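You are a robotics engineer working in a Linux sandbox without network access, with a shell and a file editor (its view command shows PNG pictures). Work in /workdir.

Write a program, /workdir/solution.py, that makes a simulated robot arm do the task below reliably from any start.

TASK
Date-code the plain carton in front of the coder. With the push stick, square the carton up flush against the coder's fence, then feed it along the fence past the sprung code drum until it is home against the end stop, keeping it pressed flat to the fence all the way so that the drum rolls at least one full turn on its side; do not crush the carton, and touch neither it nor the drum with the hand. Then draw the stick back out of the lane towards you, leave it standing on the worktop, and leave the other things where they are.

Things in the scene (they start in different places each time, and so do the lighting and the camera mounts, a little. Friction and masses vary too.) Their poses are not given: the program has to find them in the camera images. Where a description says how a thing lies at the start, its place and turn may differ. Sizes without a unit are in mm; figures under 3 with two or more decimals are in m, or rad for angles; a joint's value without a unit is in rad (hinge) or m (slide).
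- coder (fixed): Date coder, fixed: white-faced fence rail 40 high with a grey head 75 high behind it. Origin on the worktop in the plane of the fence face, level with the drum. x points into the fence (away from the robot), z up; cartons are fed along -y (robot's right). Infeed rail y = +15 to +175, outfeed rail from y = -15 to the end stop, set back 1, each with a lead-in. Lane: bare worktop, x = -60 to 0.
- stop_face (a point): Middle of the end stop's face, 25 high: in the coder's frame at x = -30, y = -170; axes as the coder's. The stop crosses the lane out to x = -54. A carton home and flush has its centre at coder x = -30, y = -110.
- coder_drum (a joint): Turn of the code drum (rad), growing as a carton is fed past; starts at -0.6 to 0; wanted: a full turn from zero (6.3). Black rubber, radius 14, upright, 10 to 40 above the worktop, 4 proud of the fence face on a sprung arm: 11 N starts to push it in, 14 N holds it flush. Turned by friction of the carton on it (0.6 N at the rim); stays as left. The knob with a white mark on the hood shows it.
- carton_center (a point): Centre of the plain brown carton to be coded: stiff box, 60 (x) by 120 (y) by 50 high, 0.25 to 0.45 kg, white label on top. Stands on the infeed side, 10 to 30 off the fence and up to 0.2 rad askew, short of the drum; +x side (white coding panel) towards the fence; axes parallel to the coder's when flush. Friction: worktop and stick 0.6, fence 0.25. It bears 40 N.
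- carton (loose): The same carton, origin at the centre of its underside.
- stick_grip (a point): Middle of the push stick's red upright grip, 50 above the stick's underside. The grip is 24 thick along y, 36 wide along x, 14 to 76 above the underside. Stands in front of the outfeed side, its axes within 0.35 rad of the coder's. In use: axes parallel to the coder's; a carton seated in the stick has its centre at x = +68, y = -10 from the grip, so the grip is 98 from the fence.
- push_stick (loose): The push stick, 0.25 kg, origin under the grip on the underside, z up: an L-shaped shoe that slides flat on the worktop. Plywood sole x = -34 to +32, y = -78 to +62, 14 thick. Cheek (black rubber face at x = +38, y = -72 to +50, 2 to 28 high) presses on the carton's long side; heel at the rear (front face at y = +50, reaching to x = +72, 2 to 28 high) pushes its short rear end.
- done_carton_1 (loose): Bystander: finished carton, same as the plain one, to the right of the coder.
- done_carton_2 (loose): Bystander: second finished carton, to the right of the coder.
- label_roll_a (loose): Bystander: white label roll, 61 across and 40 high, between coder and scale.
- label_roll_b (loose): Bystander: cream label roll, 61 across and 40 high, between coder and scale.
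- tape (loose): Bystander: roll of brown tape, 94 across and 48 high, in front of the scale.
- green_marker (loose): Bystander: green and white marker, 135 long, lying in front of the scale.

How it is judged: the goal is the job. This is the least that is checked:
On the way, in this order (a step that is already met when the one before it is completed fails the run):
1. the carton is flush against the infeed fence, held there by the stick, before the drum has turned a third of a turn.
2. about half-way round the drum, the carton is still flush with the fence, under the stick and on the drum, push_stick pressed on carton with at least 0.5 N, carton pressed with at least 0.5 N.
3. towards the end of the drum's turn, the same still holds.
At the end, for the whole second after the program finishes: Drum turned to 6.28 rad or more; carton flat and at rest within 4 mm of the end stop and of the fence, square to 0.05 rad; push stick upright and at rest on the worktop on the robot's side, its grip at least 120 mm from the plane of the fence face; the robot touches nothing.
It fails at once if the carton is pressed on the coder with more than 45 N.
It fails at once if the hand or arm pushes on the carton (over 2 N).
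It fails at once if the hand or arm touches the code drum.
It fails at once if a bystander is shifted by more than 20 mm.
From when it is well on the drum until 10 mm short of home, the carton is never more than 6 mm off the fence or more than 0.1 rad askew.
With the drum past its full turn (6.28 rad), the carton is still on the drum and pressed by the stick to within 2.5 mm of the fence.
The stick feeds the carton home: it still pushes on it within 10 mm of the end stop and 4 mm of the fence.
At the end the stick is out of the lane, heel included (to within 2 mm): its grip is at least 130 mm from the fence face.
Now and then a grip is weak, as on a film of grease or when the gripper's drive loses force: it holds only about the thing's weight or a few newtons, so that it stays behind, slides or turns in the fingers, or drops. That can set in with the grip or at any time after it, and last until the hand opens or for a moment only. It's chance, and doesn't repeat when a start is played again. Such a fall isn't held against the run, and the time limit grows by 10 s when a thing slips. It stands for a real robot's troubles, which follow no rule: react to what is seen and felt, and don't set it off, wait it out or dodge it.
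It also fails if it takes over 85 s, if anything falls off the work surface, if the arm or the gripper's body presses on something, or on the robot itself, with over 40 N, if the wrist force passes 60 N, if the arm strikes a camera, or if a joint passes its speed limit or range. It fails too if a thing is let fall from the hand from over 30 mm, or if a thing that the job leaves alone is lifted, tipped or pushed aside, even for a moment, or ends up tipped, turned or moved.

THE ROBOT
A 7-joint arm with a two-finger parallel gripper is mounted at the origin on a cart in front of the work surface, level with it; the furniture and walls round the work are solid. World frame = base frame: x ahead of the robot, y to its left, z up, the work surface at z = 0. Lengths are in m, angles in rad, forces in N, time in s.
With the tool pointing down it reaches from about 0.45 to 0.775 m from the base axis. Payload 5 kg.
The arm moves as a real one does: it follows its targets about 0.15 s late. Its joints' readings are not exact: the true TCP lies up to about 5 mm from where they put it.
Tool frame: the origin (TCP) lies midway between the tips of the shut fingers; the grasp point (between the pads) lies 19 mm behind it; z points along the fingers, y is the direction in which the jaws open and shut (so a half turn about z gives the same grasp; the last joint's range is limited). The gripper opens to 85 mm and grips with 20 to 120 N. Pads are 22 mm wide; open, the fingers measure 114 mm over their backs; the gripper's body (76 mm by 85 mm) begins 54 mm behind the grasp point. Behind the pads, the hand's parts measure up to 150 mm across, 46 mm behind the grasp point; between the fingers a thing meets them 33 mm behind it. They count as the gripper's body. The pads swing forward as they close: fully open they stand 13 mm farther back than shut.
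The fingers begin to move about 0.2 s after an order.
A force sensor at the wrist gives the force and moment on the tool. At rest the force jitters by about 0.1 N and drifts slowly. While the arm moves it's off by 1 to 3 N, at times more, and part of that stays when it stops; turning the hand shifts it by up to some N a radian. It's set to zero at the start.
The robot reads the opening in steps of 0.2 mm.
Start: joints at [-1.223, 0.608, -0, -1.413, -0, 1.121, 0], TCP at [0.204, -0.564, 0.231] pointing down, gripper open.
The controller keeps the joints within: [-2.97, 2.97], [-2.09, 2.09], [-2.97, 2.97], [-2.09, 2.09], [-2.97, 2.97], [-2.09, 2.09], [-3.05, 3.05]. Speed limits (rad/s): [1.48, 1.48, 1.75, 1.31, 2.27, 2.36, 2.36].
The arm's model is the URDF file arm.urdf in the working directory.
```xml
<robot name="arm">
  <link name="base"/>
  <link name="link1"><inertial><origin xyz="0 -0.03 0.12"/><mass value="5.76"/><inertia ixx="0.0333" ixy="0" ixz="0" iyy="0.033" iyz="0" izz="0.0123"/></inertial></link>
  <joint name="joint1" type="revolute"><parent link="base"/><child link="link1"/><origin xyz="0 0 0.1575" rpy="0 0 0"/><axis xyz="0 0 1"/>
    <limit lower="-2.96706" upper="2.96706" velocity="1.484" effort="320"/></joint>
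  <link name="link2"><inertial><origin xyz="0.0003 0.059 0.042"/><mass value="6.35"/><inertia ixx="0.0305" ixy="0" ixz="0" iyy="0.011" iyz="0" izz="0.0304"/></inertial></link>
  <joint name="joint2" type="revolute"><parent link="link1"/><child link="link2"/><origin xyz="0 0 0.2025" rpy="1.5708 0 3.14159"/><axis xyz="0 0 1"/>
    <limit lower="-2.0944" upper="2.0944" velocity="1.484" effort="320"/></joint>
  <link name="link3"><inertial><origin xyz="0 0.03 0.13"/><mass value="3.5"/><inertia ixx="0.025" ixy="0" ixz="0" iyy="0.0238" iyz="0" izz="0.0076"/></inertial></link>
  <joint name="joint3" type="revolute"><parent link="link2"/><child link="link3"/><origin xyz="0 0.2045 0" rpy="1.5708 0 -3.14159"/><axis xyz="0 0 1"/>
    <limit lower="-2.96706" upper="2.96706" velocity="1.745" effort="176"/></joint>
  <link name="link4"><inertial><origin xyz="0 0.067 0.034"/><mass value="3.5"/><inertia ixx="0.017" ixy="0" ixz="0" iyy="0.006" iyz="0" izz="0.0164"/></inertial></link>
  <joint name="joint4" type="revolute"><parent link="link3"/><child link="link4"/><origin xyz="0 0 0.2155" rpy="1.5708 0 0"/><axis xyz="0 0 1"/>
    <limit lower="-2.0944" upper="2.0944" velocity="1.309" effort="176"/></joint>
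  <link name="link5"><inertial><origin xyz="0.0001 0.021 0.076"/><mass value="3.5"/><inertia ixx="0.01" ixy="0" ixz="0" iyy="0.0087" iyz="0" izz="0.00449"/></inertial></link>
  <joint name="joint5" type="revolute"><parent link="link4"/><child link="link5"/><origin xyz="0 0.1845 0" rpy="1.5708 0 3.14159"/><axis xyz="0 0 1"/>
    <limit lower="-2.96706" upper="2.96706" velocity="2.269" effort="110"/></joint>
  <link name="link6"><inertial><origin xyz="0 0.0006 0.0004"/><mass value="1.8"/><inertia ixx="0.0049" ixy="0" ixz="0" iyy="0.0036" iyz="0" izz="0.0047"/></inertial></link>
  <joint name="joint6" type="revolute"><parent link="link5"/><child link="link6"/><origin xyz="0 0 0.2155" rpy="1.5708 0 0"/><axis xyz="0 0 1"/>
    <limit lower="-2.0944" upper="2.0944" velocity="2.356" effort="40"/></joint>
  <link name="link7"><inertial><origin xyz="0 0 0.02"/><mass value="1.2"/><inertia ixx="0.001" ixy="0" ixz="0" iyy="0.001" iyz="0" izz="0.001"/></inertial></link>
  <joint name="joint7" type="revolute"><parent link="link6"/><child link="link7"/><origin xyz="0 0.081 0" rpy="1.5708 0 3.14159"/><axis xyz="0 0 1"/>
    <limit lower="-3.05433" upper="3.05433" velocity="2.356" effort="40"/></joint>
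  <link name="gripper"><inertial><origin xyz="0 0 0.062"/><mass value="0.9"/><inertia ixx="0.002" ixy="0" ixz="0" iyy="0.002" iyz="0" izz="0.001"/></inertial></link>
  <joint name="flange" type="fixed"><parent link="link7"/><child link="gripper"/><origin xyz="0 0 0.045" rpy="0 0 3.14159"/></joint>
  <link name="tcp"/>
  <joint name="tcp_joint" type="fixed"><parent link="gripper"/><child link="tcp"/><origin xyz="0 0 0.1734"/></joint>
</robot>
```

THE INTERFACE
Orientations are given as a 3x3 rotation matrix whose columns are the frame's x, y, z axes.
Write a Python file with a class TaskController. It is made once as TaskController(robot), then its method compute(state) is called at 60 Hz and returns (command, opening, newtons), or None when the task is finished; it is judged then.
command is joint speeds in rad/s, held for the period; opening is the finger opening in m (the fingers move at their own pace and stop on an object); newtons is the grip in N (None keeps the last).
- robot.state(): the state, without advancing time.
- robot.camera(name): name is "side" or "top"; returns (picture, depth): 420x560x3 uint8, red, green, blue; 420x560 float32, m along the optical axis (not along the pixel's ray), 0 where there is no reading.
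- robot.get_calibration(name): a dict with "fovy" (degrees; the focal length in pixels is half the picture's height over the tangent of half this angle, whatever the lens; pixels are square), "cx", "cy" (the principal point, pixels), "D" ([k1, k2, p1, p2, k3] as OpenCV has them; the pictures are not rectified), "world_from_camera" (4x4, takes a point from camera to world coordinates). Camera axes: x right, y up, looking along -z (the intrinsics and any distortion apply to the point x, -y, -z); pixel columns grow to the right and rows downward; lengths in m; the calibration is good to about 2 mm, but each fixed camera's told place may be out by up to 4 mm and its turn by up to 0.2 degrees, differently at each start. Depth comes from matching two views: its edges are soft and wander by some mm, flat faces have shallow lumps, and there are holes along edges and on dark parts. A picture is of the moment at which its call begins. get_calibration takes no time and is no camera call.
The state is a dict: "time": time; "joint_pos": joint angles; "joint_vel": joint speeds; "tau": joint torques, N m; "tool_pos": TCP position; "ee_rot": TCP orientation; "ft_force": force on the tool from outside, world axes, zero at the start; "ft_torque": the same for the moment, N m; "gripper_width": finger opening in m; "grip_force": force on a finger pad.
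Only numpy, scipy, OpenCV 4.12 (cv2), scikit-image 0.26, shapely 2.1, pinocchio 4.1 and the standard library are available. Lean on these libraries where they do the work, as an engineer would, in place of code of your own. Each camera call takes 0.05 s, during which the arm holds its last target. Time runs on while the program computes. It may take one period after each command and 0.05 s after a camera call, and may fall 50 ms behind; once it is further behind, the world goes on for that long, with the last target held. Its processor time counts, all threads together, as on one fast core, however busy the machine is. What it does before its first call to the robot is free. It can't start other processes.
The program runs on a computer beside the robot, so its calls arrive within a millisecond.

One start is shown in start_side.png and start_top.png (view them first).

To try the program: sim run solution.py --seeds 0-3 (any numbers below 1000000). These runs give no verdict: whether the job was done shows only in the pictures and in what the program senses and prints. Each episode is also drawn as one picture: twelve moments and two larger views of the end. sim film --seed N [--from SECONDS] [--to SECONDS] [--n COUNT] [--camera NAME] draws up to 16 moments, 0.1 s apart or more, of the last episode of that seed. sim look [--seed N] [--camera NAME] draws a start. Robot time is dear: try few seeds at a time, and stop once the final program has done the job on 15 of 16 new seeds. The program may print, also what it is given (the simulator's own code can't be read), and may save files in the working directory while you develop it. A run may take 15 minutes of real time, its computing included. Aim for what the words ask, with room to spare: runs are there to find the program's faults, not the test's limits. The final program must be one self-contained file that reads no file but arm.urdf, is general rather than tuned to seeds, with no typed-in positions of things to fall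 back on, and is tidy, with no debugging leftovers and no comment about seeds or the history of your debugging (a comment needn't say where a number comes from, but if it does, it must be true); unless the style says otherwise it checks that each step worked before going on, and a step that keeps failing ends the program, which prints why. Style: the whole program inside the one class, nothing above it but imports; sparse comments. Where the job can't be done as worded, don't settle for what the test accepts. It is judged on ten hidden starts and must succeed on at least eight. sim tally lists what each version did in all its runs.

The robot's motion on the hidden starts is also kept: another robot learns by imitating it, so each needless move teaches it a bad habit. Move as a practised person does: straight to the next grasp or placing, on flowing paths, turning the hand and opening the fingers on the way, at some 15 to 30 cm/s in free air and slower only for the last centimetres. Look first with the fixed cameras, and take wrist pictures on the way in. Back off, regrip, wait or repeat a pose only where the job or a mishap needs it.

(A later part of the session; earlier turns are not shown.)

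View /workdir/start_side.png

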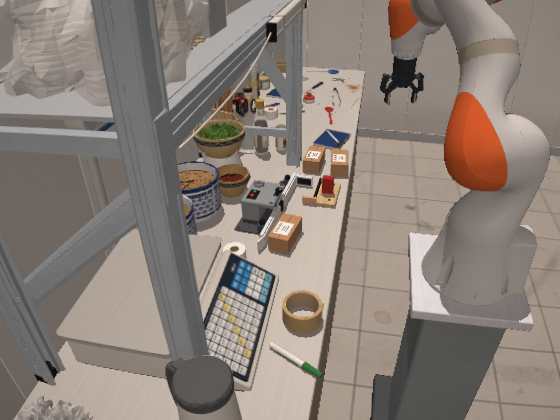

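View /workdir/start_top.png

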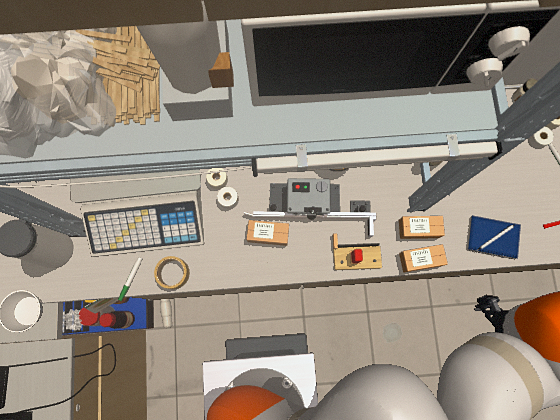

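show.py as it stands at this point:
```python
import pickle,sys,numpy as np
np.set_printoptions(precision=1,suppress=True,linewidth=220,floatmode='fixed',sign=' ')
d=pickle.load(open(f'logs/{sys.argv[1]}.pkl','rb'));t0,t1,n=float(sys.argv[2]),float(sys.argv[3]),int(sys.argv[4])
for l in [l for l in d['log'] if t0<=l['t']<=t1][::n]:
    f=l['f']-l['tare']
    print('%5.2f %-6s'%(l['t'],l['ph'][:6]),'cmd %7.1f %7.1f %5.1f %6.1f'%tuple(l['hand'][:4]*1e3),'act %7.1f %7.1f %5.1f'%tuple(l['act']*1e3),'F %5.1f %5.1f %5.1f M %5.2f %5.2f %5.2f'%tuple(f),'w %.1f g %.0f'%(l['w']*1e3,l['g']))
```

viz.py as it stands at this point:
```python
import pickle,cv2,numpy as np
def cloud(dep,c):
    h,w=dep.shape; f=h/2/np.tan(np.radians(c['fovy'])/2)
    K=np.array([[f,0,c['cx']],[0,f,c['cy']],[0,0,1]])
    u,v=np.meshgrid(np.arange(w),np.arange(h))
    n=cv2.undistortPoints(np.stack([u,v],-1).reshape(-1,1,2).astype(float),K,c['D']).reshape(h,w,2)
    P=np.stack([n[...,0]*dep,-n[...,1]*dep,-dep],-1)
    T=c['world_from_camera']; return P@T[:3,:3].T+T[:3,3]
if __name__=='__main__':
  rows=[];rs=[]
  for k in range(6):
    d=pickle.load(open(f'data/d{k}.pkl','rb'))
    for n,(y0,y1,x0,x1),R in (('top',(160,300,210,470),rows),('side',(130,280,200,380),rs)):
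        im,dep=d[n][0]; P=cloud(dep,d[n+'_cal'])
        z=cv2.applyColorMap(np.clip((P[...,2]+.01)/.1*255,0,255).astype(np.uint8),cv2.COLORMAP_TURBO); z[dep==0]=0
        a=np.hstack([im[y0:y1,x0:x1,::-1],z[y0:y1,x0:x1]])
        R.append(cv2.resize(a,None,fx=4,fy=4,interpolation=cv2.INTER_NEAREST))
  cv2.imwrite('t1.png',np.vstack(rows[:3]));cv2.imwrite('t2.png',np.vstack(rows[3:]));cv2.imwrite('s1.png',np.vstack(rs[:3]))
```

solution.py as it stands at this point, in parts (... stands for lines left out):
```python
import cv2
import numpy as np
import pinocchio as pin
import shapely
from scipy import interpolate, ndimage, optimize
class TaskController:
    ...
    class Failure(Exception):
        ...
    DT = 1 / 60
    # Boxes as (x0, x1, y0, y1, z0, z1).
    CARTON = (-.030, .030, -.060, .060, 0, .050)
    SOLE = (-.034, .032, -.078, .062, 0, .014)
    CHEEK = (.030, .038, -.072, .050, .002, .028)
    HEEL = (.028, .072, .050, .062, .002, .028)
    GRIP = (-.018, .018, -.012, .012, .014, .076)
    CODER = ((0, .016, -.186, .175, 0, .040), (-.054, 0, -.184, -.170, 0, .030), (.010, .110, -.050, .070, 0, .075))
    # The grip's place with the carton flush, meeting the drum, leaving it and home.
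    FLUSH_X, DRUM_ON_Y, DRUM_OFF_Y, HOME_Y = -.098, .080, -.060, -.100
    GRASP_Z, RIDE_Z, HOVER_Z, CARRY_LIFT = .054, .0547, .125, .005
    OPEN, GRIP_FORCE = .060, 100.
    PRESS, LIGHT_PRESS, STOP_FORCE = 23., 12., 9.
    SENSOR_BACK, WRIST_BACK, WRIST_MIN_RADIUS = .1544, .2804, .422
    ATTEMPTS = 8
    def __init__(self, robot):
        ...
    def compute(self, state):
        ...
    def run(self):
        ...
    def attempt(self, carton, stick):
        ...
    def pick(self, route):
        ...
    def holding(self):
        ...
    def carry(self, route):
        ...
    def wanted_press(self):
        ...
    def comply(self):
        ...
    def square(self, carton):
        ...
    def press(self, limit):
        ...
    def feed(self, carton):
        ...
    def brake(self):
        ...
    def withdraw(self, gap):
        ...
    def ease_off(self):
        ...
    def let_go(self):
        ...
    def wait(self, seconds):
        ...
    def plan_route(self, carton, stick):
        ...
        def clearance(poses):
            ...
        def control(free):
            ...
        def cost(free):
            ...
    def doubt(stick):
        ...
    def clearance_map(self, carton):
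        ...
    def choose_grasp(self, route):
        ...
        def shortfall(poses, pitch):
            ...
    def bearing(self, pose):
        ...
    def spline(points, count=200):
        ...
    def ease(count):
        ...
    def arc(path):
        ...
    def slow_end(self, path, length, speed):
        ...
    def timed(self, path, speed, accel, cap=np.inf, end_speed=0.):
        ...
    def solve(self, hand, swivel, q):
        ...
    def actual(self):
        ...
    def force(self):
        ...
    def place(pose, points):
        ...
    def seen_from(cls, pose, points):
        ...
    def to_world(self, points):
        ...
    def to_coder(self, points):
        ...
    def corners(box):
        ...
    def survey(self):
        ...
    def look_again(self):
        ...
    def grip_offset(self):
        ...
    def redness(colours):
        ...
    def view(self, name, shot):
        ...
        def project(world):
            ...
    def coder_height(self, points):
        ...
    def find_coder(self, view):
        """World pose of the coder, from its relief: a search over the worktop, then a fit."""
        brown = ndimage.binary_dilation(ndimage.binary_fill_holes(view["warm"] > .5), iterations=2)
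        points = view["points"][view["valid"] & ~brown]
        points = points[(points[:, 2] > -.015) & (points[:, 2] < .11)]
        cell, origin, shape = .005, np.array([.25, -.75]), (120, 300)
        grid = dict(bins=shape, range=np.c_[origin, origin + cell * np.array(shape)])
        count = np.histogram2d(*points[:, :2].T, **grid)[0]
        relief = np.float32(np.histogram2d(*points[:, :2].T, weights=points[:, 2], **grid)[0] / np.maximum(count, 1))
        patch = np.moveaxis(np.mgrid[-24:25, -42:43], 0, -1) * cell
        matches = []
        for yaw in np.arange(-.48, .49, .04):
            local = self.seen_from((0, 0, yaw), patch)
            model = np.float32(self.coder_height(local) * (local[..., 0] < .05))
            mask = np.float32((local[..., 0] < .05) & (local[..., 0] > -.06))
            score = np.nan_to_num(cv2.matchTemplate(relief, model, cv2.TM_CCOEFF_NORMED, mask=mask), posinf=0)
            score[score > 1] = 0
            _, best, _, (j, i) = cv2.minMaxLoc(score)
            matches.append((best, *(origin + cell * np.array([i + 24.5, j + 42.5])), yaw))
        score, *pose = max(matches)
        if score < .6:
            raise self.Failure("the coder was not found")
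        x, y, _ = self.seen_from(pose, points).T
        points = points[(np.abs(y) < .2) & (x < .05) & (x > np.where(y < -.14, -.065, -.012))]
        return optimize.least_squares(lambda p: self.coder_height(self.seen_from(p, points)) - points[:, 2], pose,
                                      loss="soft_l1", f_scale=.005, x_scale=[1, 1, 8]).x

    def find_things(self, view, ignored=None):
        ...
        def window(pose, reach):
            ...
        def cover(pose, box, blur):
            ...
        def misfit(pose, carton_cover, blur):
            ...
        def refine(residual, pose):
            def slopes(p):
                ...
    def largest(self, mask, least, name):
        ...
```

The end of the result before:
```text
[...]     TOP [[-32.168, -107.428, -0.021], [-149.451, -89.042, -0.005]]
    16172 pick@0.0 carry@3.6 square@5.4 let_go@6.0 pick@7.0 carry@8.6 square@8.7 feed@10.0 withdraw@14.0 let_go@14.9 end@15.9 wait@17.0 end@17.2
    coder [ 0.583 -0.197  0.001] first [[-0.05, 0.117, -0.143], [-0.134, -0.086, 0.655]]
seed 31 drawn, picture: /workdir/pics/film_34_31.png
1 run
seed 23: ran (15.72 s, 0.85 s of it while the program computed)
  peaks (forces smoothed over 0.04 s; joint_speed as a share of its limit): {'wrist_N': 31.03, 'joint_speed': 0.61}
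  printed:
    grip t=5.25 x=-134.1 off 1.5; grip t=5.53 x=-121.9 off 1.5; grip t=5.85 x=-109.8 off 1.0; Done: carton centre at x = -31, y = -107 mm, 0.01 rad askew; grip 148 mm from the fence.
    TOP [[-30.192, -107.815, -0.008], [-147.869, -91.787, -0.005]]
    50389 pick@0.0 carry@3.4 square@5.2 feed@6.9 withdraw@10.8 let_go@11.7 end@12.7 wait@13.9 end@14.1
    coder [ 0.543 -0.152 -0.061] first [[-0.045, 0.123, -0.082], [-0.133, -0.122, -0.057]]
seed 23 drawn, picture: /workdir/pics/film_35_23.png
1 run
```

```bash
cd /workdir; python show.py 38639 9.3 11.95 4; python show.py 16172 5.7 6.05 2; cat > fin.py <<'E'
import pickle,sys,glob,cv2,numpy as np
t=[]
for f in sys.argv[1:]:
    d=pickle.load(open(f,'rb')); a,b,u=d['shots'][-3:]; u,v=np.int32(np.round(u))
    z=lambda im,k:cv2.resize(im[...,::-1],None,fx=k,fy=k,interpolation=cv2.INTER_CUBIC)
    t.append(np.hstack([z(a[0][v-8:v+30,u+5:u+75],12),z(b[0][v-8:v+30,u+5:u+75],12)]))
cv2.imwrite('m.png',np.vstack(t))
E
python fin.py logs/{38639,16172,96746,50389}.pkl
```

View /workdir/m.png

```text
 9.31 feed   cmd   -94.3     5.5  55.5  -11.5 act   -96.9    18.0  55.1 F -28.0  10.3   5.8 M  1.86  6.27 -0.38 w 22.9 g 99
 9.38 feed   cmd   -94.5     0.5  55.5  -11.5 act   -97.0    13.0  55.1 F -27.2   9.9   5.4 M  1.75  6.19 -0.25 w 22.9 g 99
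 9.44 feed   cmd   -94.6    -4.5  55.5  -11.5 act   -97.2     8.0  55.1 F -27.0   8.8   5.6 M  1.64  6.13 -0.11 w 22.9 g 99
 9.51 feed   cmd   -94.8    -9.5  55.5  -11.5 act   -97.3     2.9  55.1 F -26.8   9.3   4.9 M  1.57  6.05  0.02 w 22.9 g 99
 9.57 feed   cmd   -94.9   -14.5  55.5  -11.5 act   -97.4    -2.0  55.1 F -27.0   8.6   3.9 M  1.51  5.97  0.14 w 22.9 g 99
 9.64 feed   cmd   -95.0   -19.5  55.5  -11.5 act   -97.5    -7.0  55.1 F -26.2   8.3   4.1 M  1.45  5.90  0.26 w 22.9 g 99
 9.71 feed   cmd   -95.1   -24.5  55.5  -11.5 act   -97.6   -12.1  55.1 F -26.1   7.8   3.9 M  1.41  5.82  0.41 w 22.9 g 99
 9.78 feed   cmd   -95.2   -29.5  55.5  -11.5 act   -97.6   -17.1  55.1 F -25.8   7.7   3.4 M  1.36  5.77  0.44 w 22.9 g 99
 9.84 feed   cmd   -95.3   -34.5  55.5  -11.5 act   -97.7   -22.0  55.1 F -25.5   7.8   3.6 M  1.37  5.77  0.41 w 22.9 g 99
 9.91 feed   cmd   -95.4   -39.5  55.5  -11.5 act   -97.8   -27.0  55.1 F -25.9   8.3   4.1 M  1.38  5.80  0.36 w 22.9 g 99
 9.97 feed   cmd   -95.5   -44.5  55.5  -11.5 act   -97.9   -32.0  55.1 F -25.7   8.0   4.3 M  1.41  5.82  0.32 w 22.9 g 99
10.04 feed   cmd   -95.6   -49.5  55.5  -11.5 act   -98.0   -37.0  55.1 F -25.8   8.3   4.7 M  1.42  5.86  0.28 w 22.9 g 99
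10.11 feed   cmd   -95.7   -54.5  55.5  -11.5 act   -98.1   -42.0  55.1 F -26.2   8.9   5.5 M  1.47  5.93  0.25 w 22.9 g 99
10.18 feed   cmd   -95.8   -59.5  55.5  -11.5 act   -98.3   -47.0  55.1 F -25.7   8.2   4.9 M  1.37  5.91  0.22 w 22.9 g 99
10.24 feed   cmd   -95.8   -64.5  55.5  -11.5 act   -98.2   -52.2  55.1 F -25.5   3.4   3.4 M  0.52  5.72  0.12 w 22.9 g 99
10.31 feed   cmd   -95.9   -69.5  55.5  -11.5 act   -98.3   -57.1  55.1 F -24.5  11.4   4.8 M  2.03  5.52 -0.26 w 22.9 g 99
10.38 feed   cmd   -96.0   -74.4  55.5  -11.5 act   -98.4   -61.8  55.1 F -24.7  11.7   6.0 M  2.06  5.67 -0.32 w 22.9 g 99
10.44 feed   cmd   -96.0   -78.6  55.5  -11.5 act   -98.5   -66.8  55.1 F -25.9  11.3   6.9 M  2.08  5.77 -0.35 w 22.9 g 99
10.51 feed   cmd   -96.2   -82.0  55.5  -11.5 act   -98.6   -71.5  55.1 F -26.4  11.7   7.2 M  2.10  5.85 -0.39 w 22.9 g 99
10.57 feed   cmd   -96.3   -84.8  55.5  -11.5 act   -98.7   -75.8  55.1 F -26.5  11.1   6.9 M  2.07  5.85 -0.42 w 22.9 g 99
10.64 feed   cmd   -96.6   -87.1  55.6  -11.5 act   -98.8   -79.4  55.1 F -25.5  11.2   6.7 M  2.04  5.76 -0.44 w 22.9 g 99
10.71 feed   cmd   -96.9   -88.9  55.6  -11.5 act   -98.7   -82.6  55.1 F -21.6   8.7   2.5 M  1.68  4.79 -0.84 w 22.9 g 99
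10.78 feed   cmd   -97.1   -90.4  55.6  -11.5 act   -98.8   -85.2  55.1 F -19.8   7.6   1.5 M  1.53  4.49 -0.81 w 22.9 g 99
10.84 feed   cmd   -97.3   -91.6  55.6  -11.5 act   -98.9   -87.3  55.2 F -18.6   7.1   0.6 M  1.41  4.17 -0.73 w 22.9 g 99
10.91 feed   cmd   -97.5   -92.6  55.6  -11.5 act   -99.0   -89.0  55.1 F -17.0   6.2  -0.3 M  1.29  3.87 -0.71 w 22.9 g 98
10.97 feed   cmd   -97.7   -93.5  55.6  -11.5 act   -99.1   -90.4  55.2 F -15.6   5.8  -1.3 M  1.17  3.58 -0.66 w 22.9 g 98
11.04 feed   cmd   -97.8   -94.3  55.6  -11.5 act   -99.2   -91.5  55.2 F -14.9   5.1  -1.9 M  1.08  3.34 -0.62 w 22.9 g 98
11.11 feed   cmd   -97.8   -95.1  55.6  -11.5 act   -99.2   -92.5  55.2 F -14.0   4.8  -2.3 M  0.98  3.18 -0.60 w 22.9 g 98
11.18 feed   cmd   -97.9   -95.9  55.6  -11.5 act   -99.3   -93.4  55.2 F -13.3   4.8  -2.3 M  0.95  3.04 -0.56 w 22.9 g 98
11.24 feed   cmd   -97.9   -96.7  55.6  -11.5 act   -99.3   -94.2  55.2 F -12.7   4.3  -2.3 M  0.90  2.97 -0.56 w 22.9 g 98
11.31 feed   cmd   -98.0   -97.5  55.6  -11.5 act   -99.4   -95.1  55.2 F -12.8   4.5  -2.6 M  0.91  2.91 -0.54 w 22.9 g 98
11.38 feed   cmd   -98.0   -98.3  55.6  -11.5 act   -99.5   -95.4  55.2 F -13.1  13.9   1.2 M  2.73  2.98 -0.74 w 22.9 g 99
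11.44 withdr cmd   -98.1   -97.0  55.6  -11.5 act   -99.6   -95.7  55.2 F -14.1  20.9   4.1 M  4.16  3.22 -0.84 w 22.9 g 100
11.51 withdr cmd   -98.5   -95.4  55.6  -11.5 act   -99.7   -95.7  55.2 F -14.1  22.1   5.1 M  4.40  3.21 -0.80 w 22.9 g 100
11.57 withdr cmd   -99.4   -94.0  55.6  -11.5 act   -99.6   -95.4  55.2 F -11.2  13.7   0.4 M  2.84  2.57 -0.62 w 22.9 g 99
11.64 withdr cmd  -100.7   -93.0  55.6  -11.5 act   -99.7   -95.0  55.2 F  -7.5   2.7  -3.3 M  0.65  1.80 -0.38 w 22.9 g 99
11.71 withdr cmd  -102.9   -92.2  55.6  -11.5 act  -100.0   -94.3  55.3 F  -3.2  -1.1  -1.8 M -0.21  0.84 -0.23 w 22.9 g 99
11.78 withdr cmd  -108.4   -91.2  55.6  -11.5 act  -100.8   -93.4  55.5 F   1.2  -0.3   0.0 M -0.14 -0.08  0.01 w 22.9 g 100
11.84 withdr cmd  -117.6   -90.3  55.6  -11.5 act  -103.4   -92.5  55.5 F   1.6  -0.1   0.0 M -0.13 -0.11  0.01 w 22.9 g 100
11.91 withdr cmd  -128.2   -89.7  55.6  -11.5 act  -108.5   -91.5  55.5 F   2.0  -0.8  -0.2 M -0.11 -0.13  0.01 w 22.9 g 100
 5.76 square cmd  -123.5   134.6  54.8   -0.0 act  -128.5   139.2  54.8 F   0.3  -0.8   0.3 M -0.01 -0.02 -0.00 w 22.9 g 98
 5.79 square cmd  -121.9   133.3  54.8   -0.0 act  -127.4   138.2  54.7 F   1.4  -1.3   0.6 M -0.07 -0.06 -0.00 w 22.9 g 98
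 5.83 square cmd  -120.3   132.1  54.8   -0.0 act  -126.3   137.2  54.8 F   0.3  -1.1   0.6 M -0.05 -0.00 -0.00 w 23.2 g 72
 5.86 square cmd  -118.8   131.0  54.8   -0.0 act  -125.2   136.2  54.7 F  -0.6  -0.9   0.7 M  0.04  0.08 -0.02 w 23.7 g 27
 5.89 square cmd  -120.0   132.1  54.8   -0.0 act  -124.0   135.1  54.7 F  -1.2  -0.6   2.1 M  0.07  0.15 -0.03 w 23.8 g 18
 5.92 square cmd  -121.5   133.3  54.8   -0.0 act  -122.7   134.1  54.8 F  -1.2  -0.8   1.5 M  0.06  0.15 -0.03 w 23.8 g 17
 5.96 let_go cmd  -122.2   133.8  54.8   -0.0 act  -121.8   133.4  54.8 F   0.1  -1.5   1.3 M -0.01  0.04 -0.02 w 23.8 g 16
 5.99 let_go cmd  -122.2   133.8  54.8   -0.0 act  -121.4   133.1  54.7 F   0.2  -1.7   1.5 M -0.00  0.04 -0.02 w 23.8 g 16
 6.03 let_go cmd  -122.2   133.8  54.8   -0.0 act  -121.5   133.2  54.7 F   0.2  -1.7   1.9 M -0.10  0.00 -0.02 w 23.8 g 16
```

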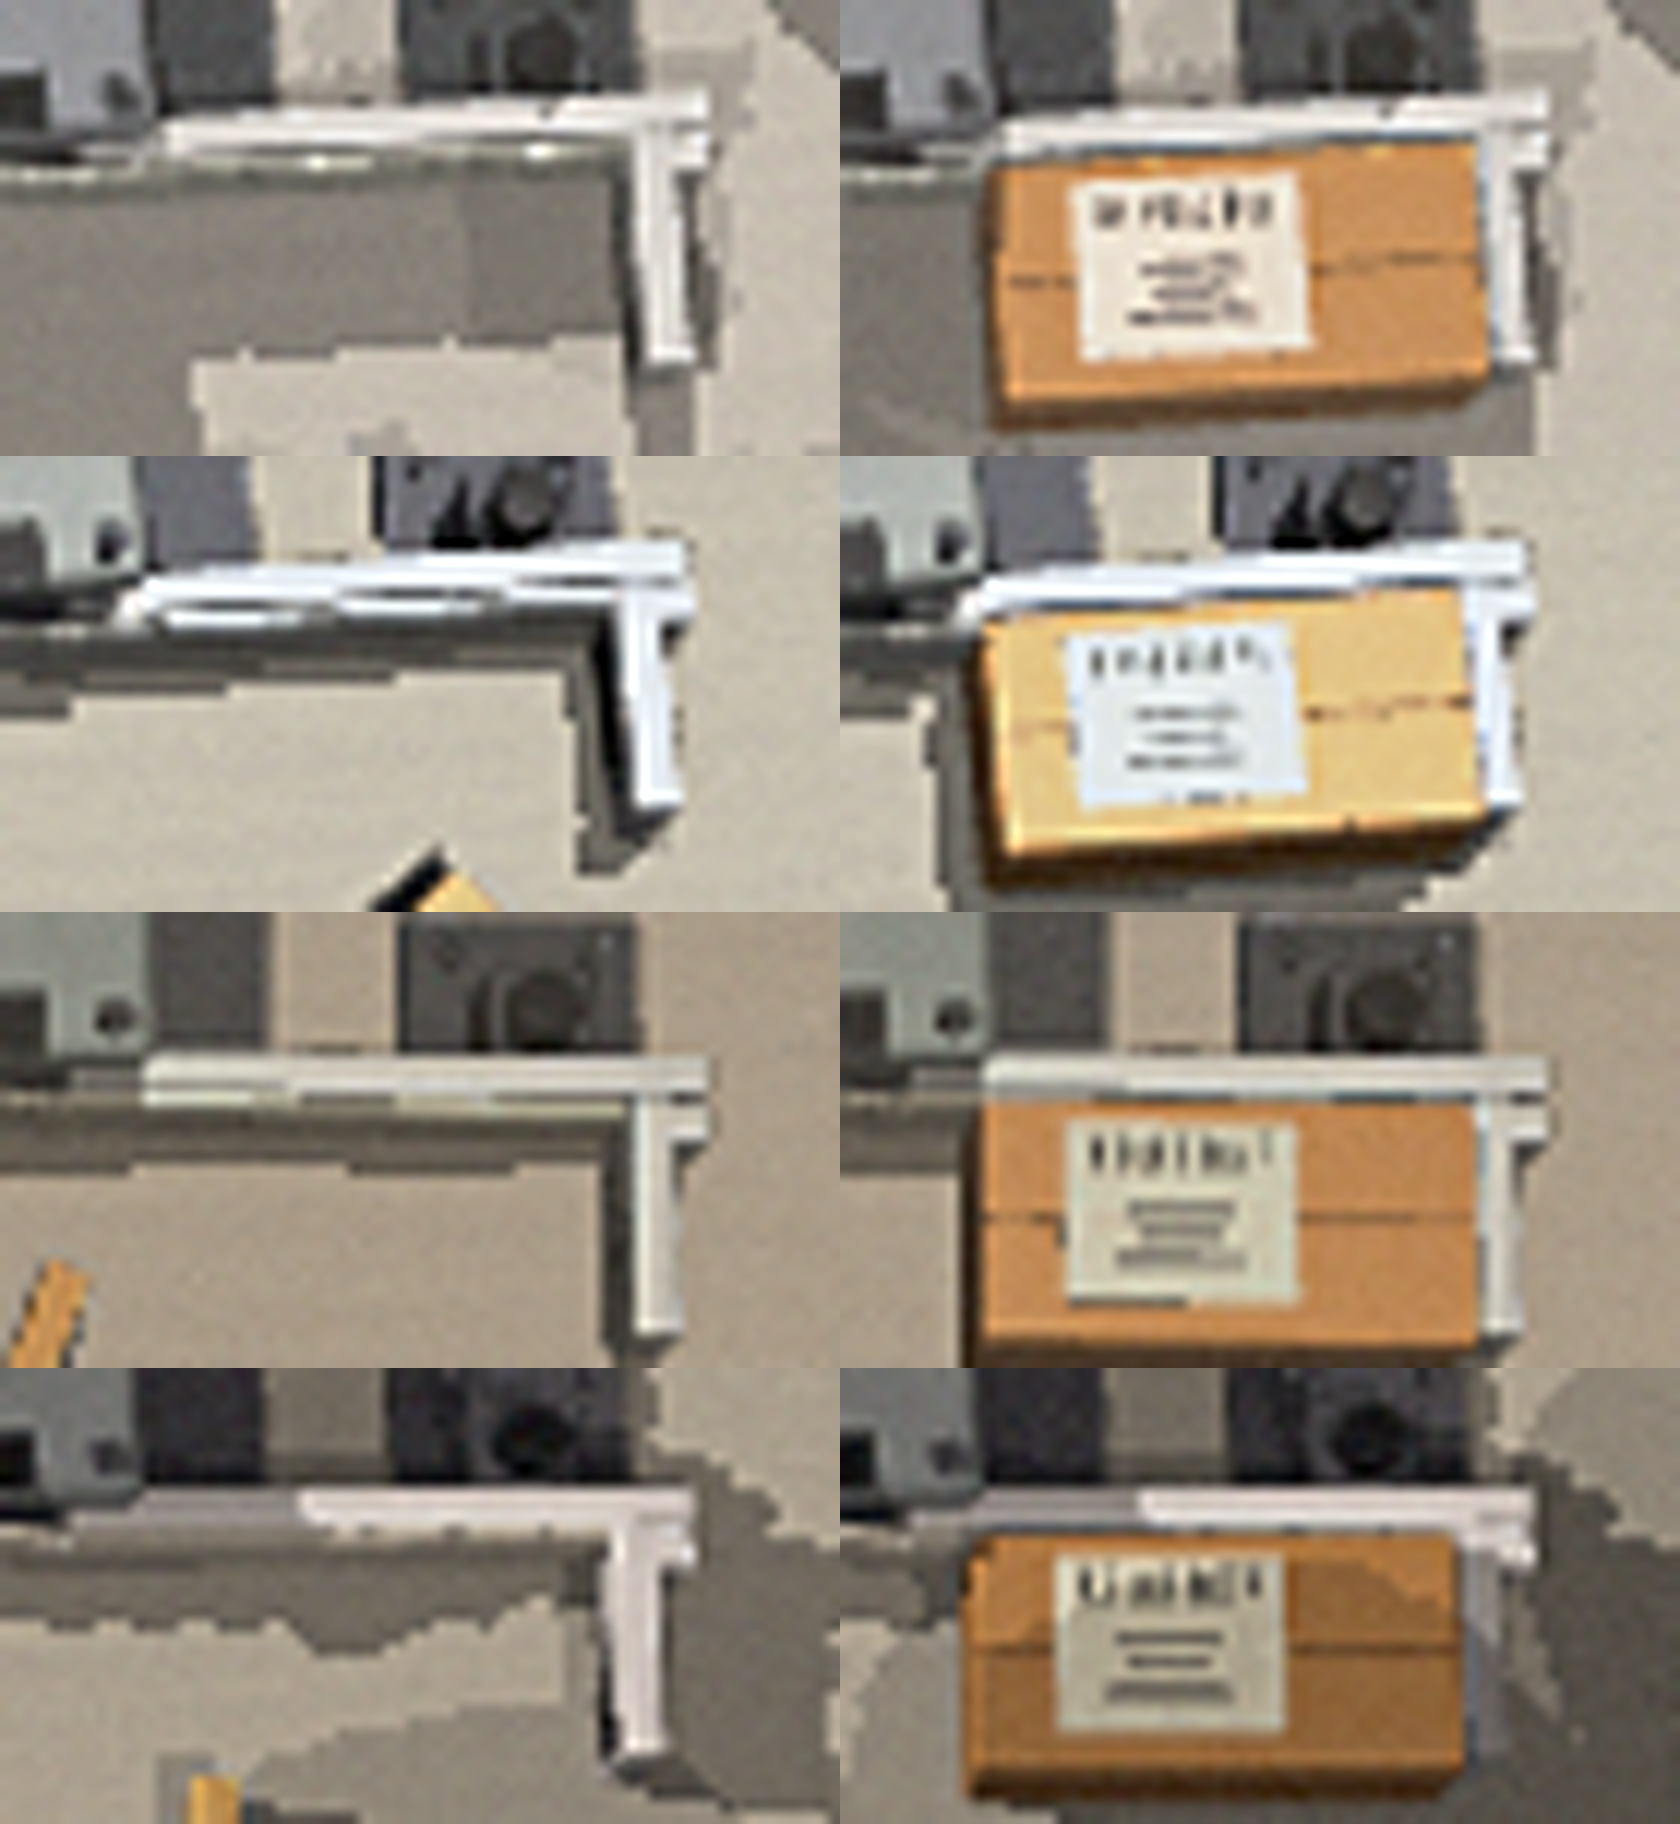

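```bash
cd /workdir; python - <<'E'
s=open('solution.py').read()
def rep(a,b):
    global s
    assert a in s,a
    s=s.replace(a,b)
rep("""        return optimize.least_squares(lambda p: self.coder_height(self.seen_from(p, points)) - points[:, 2], pose,
                                      loss="soft_l1", f_scale=.005, x_scale=[1, 1, 8]).x
""","""        fit = optimize.least_squares(lambda p: self.coder_height(self.seen_from(p, points)) - points[:, 2], pose,
                                     loss="soft_l1", f_scale=.005, x_scale=[1, 1, 8])
        return self.align_with_rail(view, fit.x)

    def align_with_rail(self, view, pose):
        \"\"\"Sharpens the coder's pose on the white rail's back edge, where the dark feet lie behind it.\"\"\"
        across, edges = np.arange(-.008, .0081, .00025), []
        for y in self.FEET_Y:
            xs, ys = np.meshgrid(self.RAIL_BACK_X + across, y + np.linspace(-.02, .02, 30))
            spots = self.place(pose, np.c_[xs.ravel(), ys.ravel(), np.full(xs.size, .04)])
            profile = ndimage.map_coordinates(view["light"], view["project"](spots).T[::-1], order=1)
            slope = ndimage.gaussian_filter1d(profile.reshape(xs.shape).mean(axis=0), 5, order=1, mode="nearest")
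            edges.append(across[slope.argmin()])
        tilt, shift = np.polyfit(self.FEET_Y, edges, 1)
        return np.r_[self.place(pose, [shift, 0]), pose[2] - tilt]
""")
rep("    # The grip's place","    RAIL_BACK_X, FEET_Y = .013, (.098, -.143)\n    # The grip's place")
open('solution.py','w').write(s)
E
cat > al.py <<'E'
import pickle,numpy as np
from solution import TaskController as T
class R:
    def __init__(s,d): s.d=d
    def get_calibration(s,n): return s.d[n+'_cal']
felt={1:-9.6,0:7.5,2:-9,3:-8.5,5:6,4:11,10:-4,11:-12,14:8,22:-12.6,44:7,25:-24,17:None,20:1,23:None,33:None}
for k,f in felt.items():
    d=pickle.load(open(f'data/d{k}.pkl','rb'));c=T(R(d));o=[]
    for sh in d['top']:
        v=c.view('top',sh); p=c.find_coder(v); c.align_with_rail=lambda v,p:p; q=c.find_coder(v); del c.align_with_rail
        o.append('yaw %.4f dx %.1f dyaw %.1f |'%(p[2],(p-q)[0]*1e3,(p-q)[2]*1e3))
    print(k,f,*o)
E
python al.py
```

```text
1 -9.6 yaw -0.1135 dx -0.5 dyaw -10.4 | yaw -0.1133 dx -0.4 dyaw -4.1 | yaw -0.1146 dx -0.7 dyaw -7.3 |
0 7.5 yaw 0.1125 dx 0.7 dyaw 4.1 | yaw 0.1127 dx -0.4 dyaw 1.0 | yaw 0.1116 dx 1.0 dyaw -2.1 |
2 -9 yaw -0.0952 dx 0.0 dyaw -17.6 | yaw -0.0956 dx -0.8 dyaw -5.2 | yaw -0.0942 dx -0.2 dyaw -2.1 |
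3 -8.5 yaw 0.0275 dx 1.8 dyaw -9.3 | yaw 0.0272 dx 1.4 dyaw -1.0 | yaw 0.0263 dx 2.1 dyaw -11.4 |
5 6 yaw -0.0012 dx 1.4 dyaw 1.0 | yaw -0.0006 dx 1.1 dyaw -9.3 | yaw -0.0005 dx 0.6 dyaw 1.0 |
4 11 yaw 0.0906 dx 0.7 dyaw 7.3 | yaw 0.0904 dx -0.0 dyaw 22.8 | yaw 0.0904 dx -0.0 dyaw 2.1 |
10 -4 yaw -0.0773 dx -1.9 dyaw -6.2 |
11 -12 yaw -0.1092 dx -0.7 dyaw -14.5 |
14 8 yaw 0.0920 dx -0.0 dyaw 7.3 |
22 -12.6 yaw 0.0399 dx 0.2 dyaw -15.6 |
44 7 yaw 0.1190 dx -0.4 dyaw 8.3 |
25 -24 yaw -0.0260 dx 0.8 dyaw -24.9 |
17 None yaw -0.0314 dx -1.4 dyaw -9.3 |
20 1 yaw 0.0089 dx 0.1 dyaw -4.1 |
23 None yaw -0.0747 dx 0.4 dyaw -13.5 |
33 None yaw -0.0560 dx 0.7 dyaw -23.9 |
```

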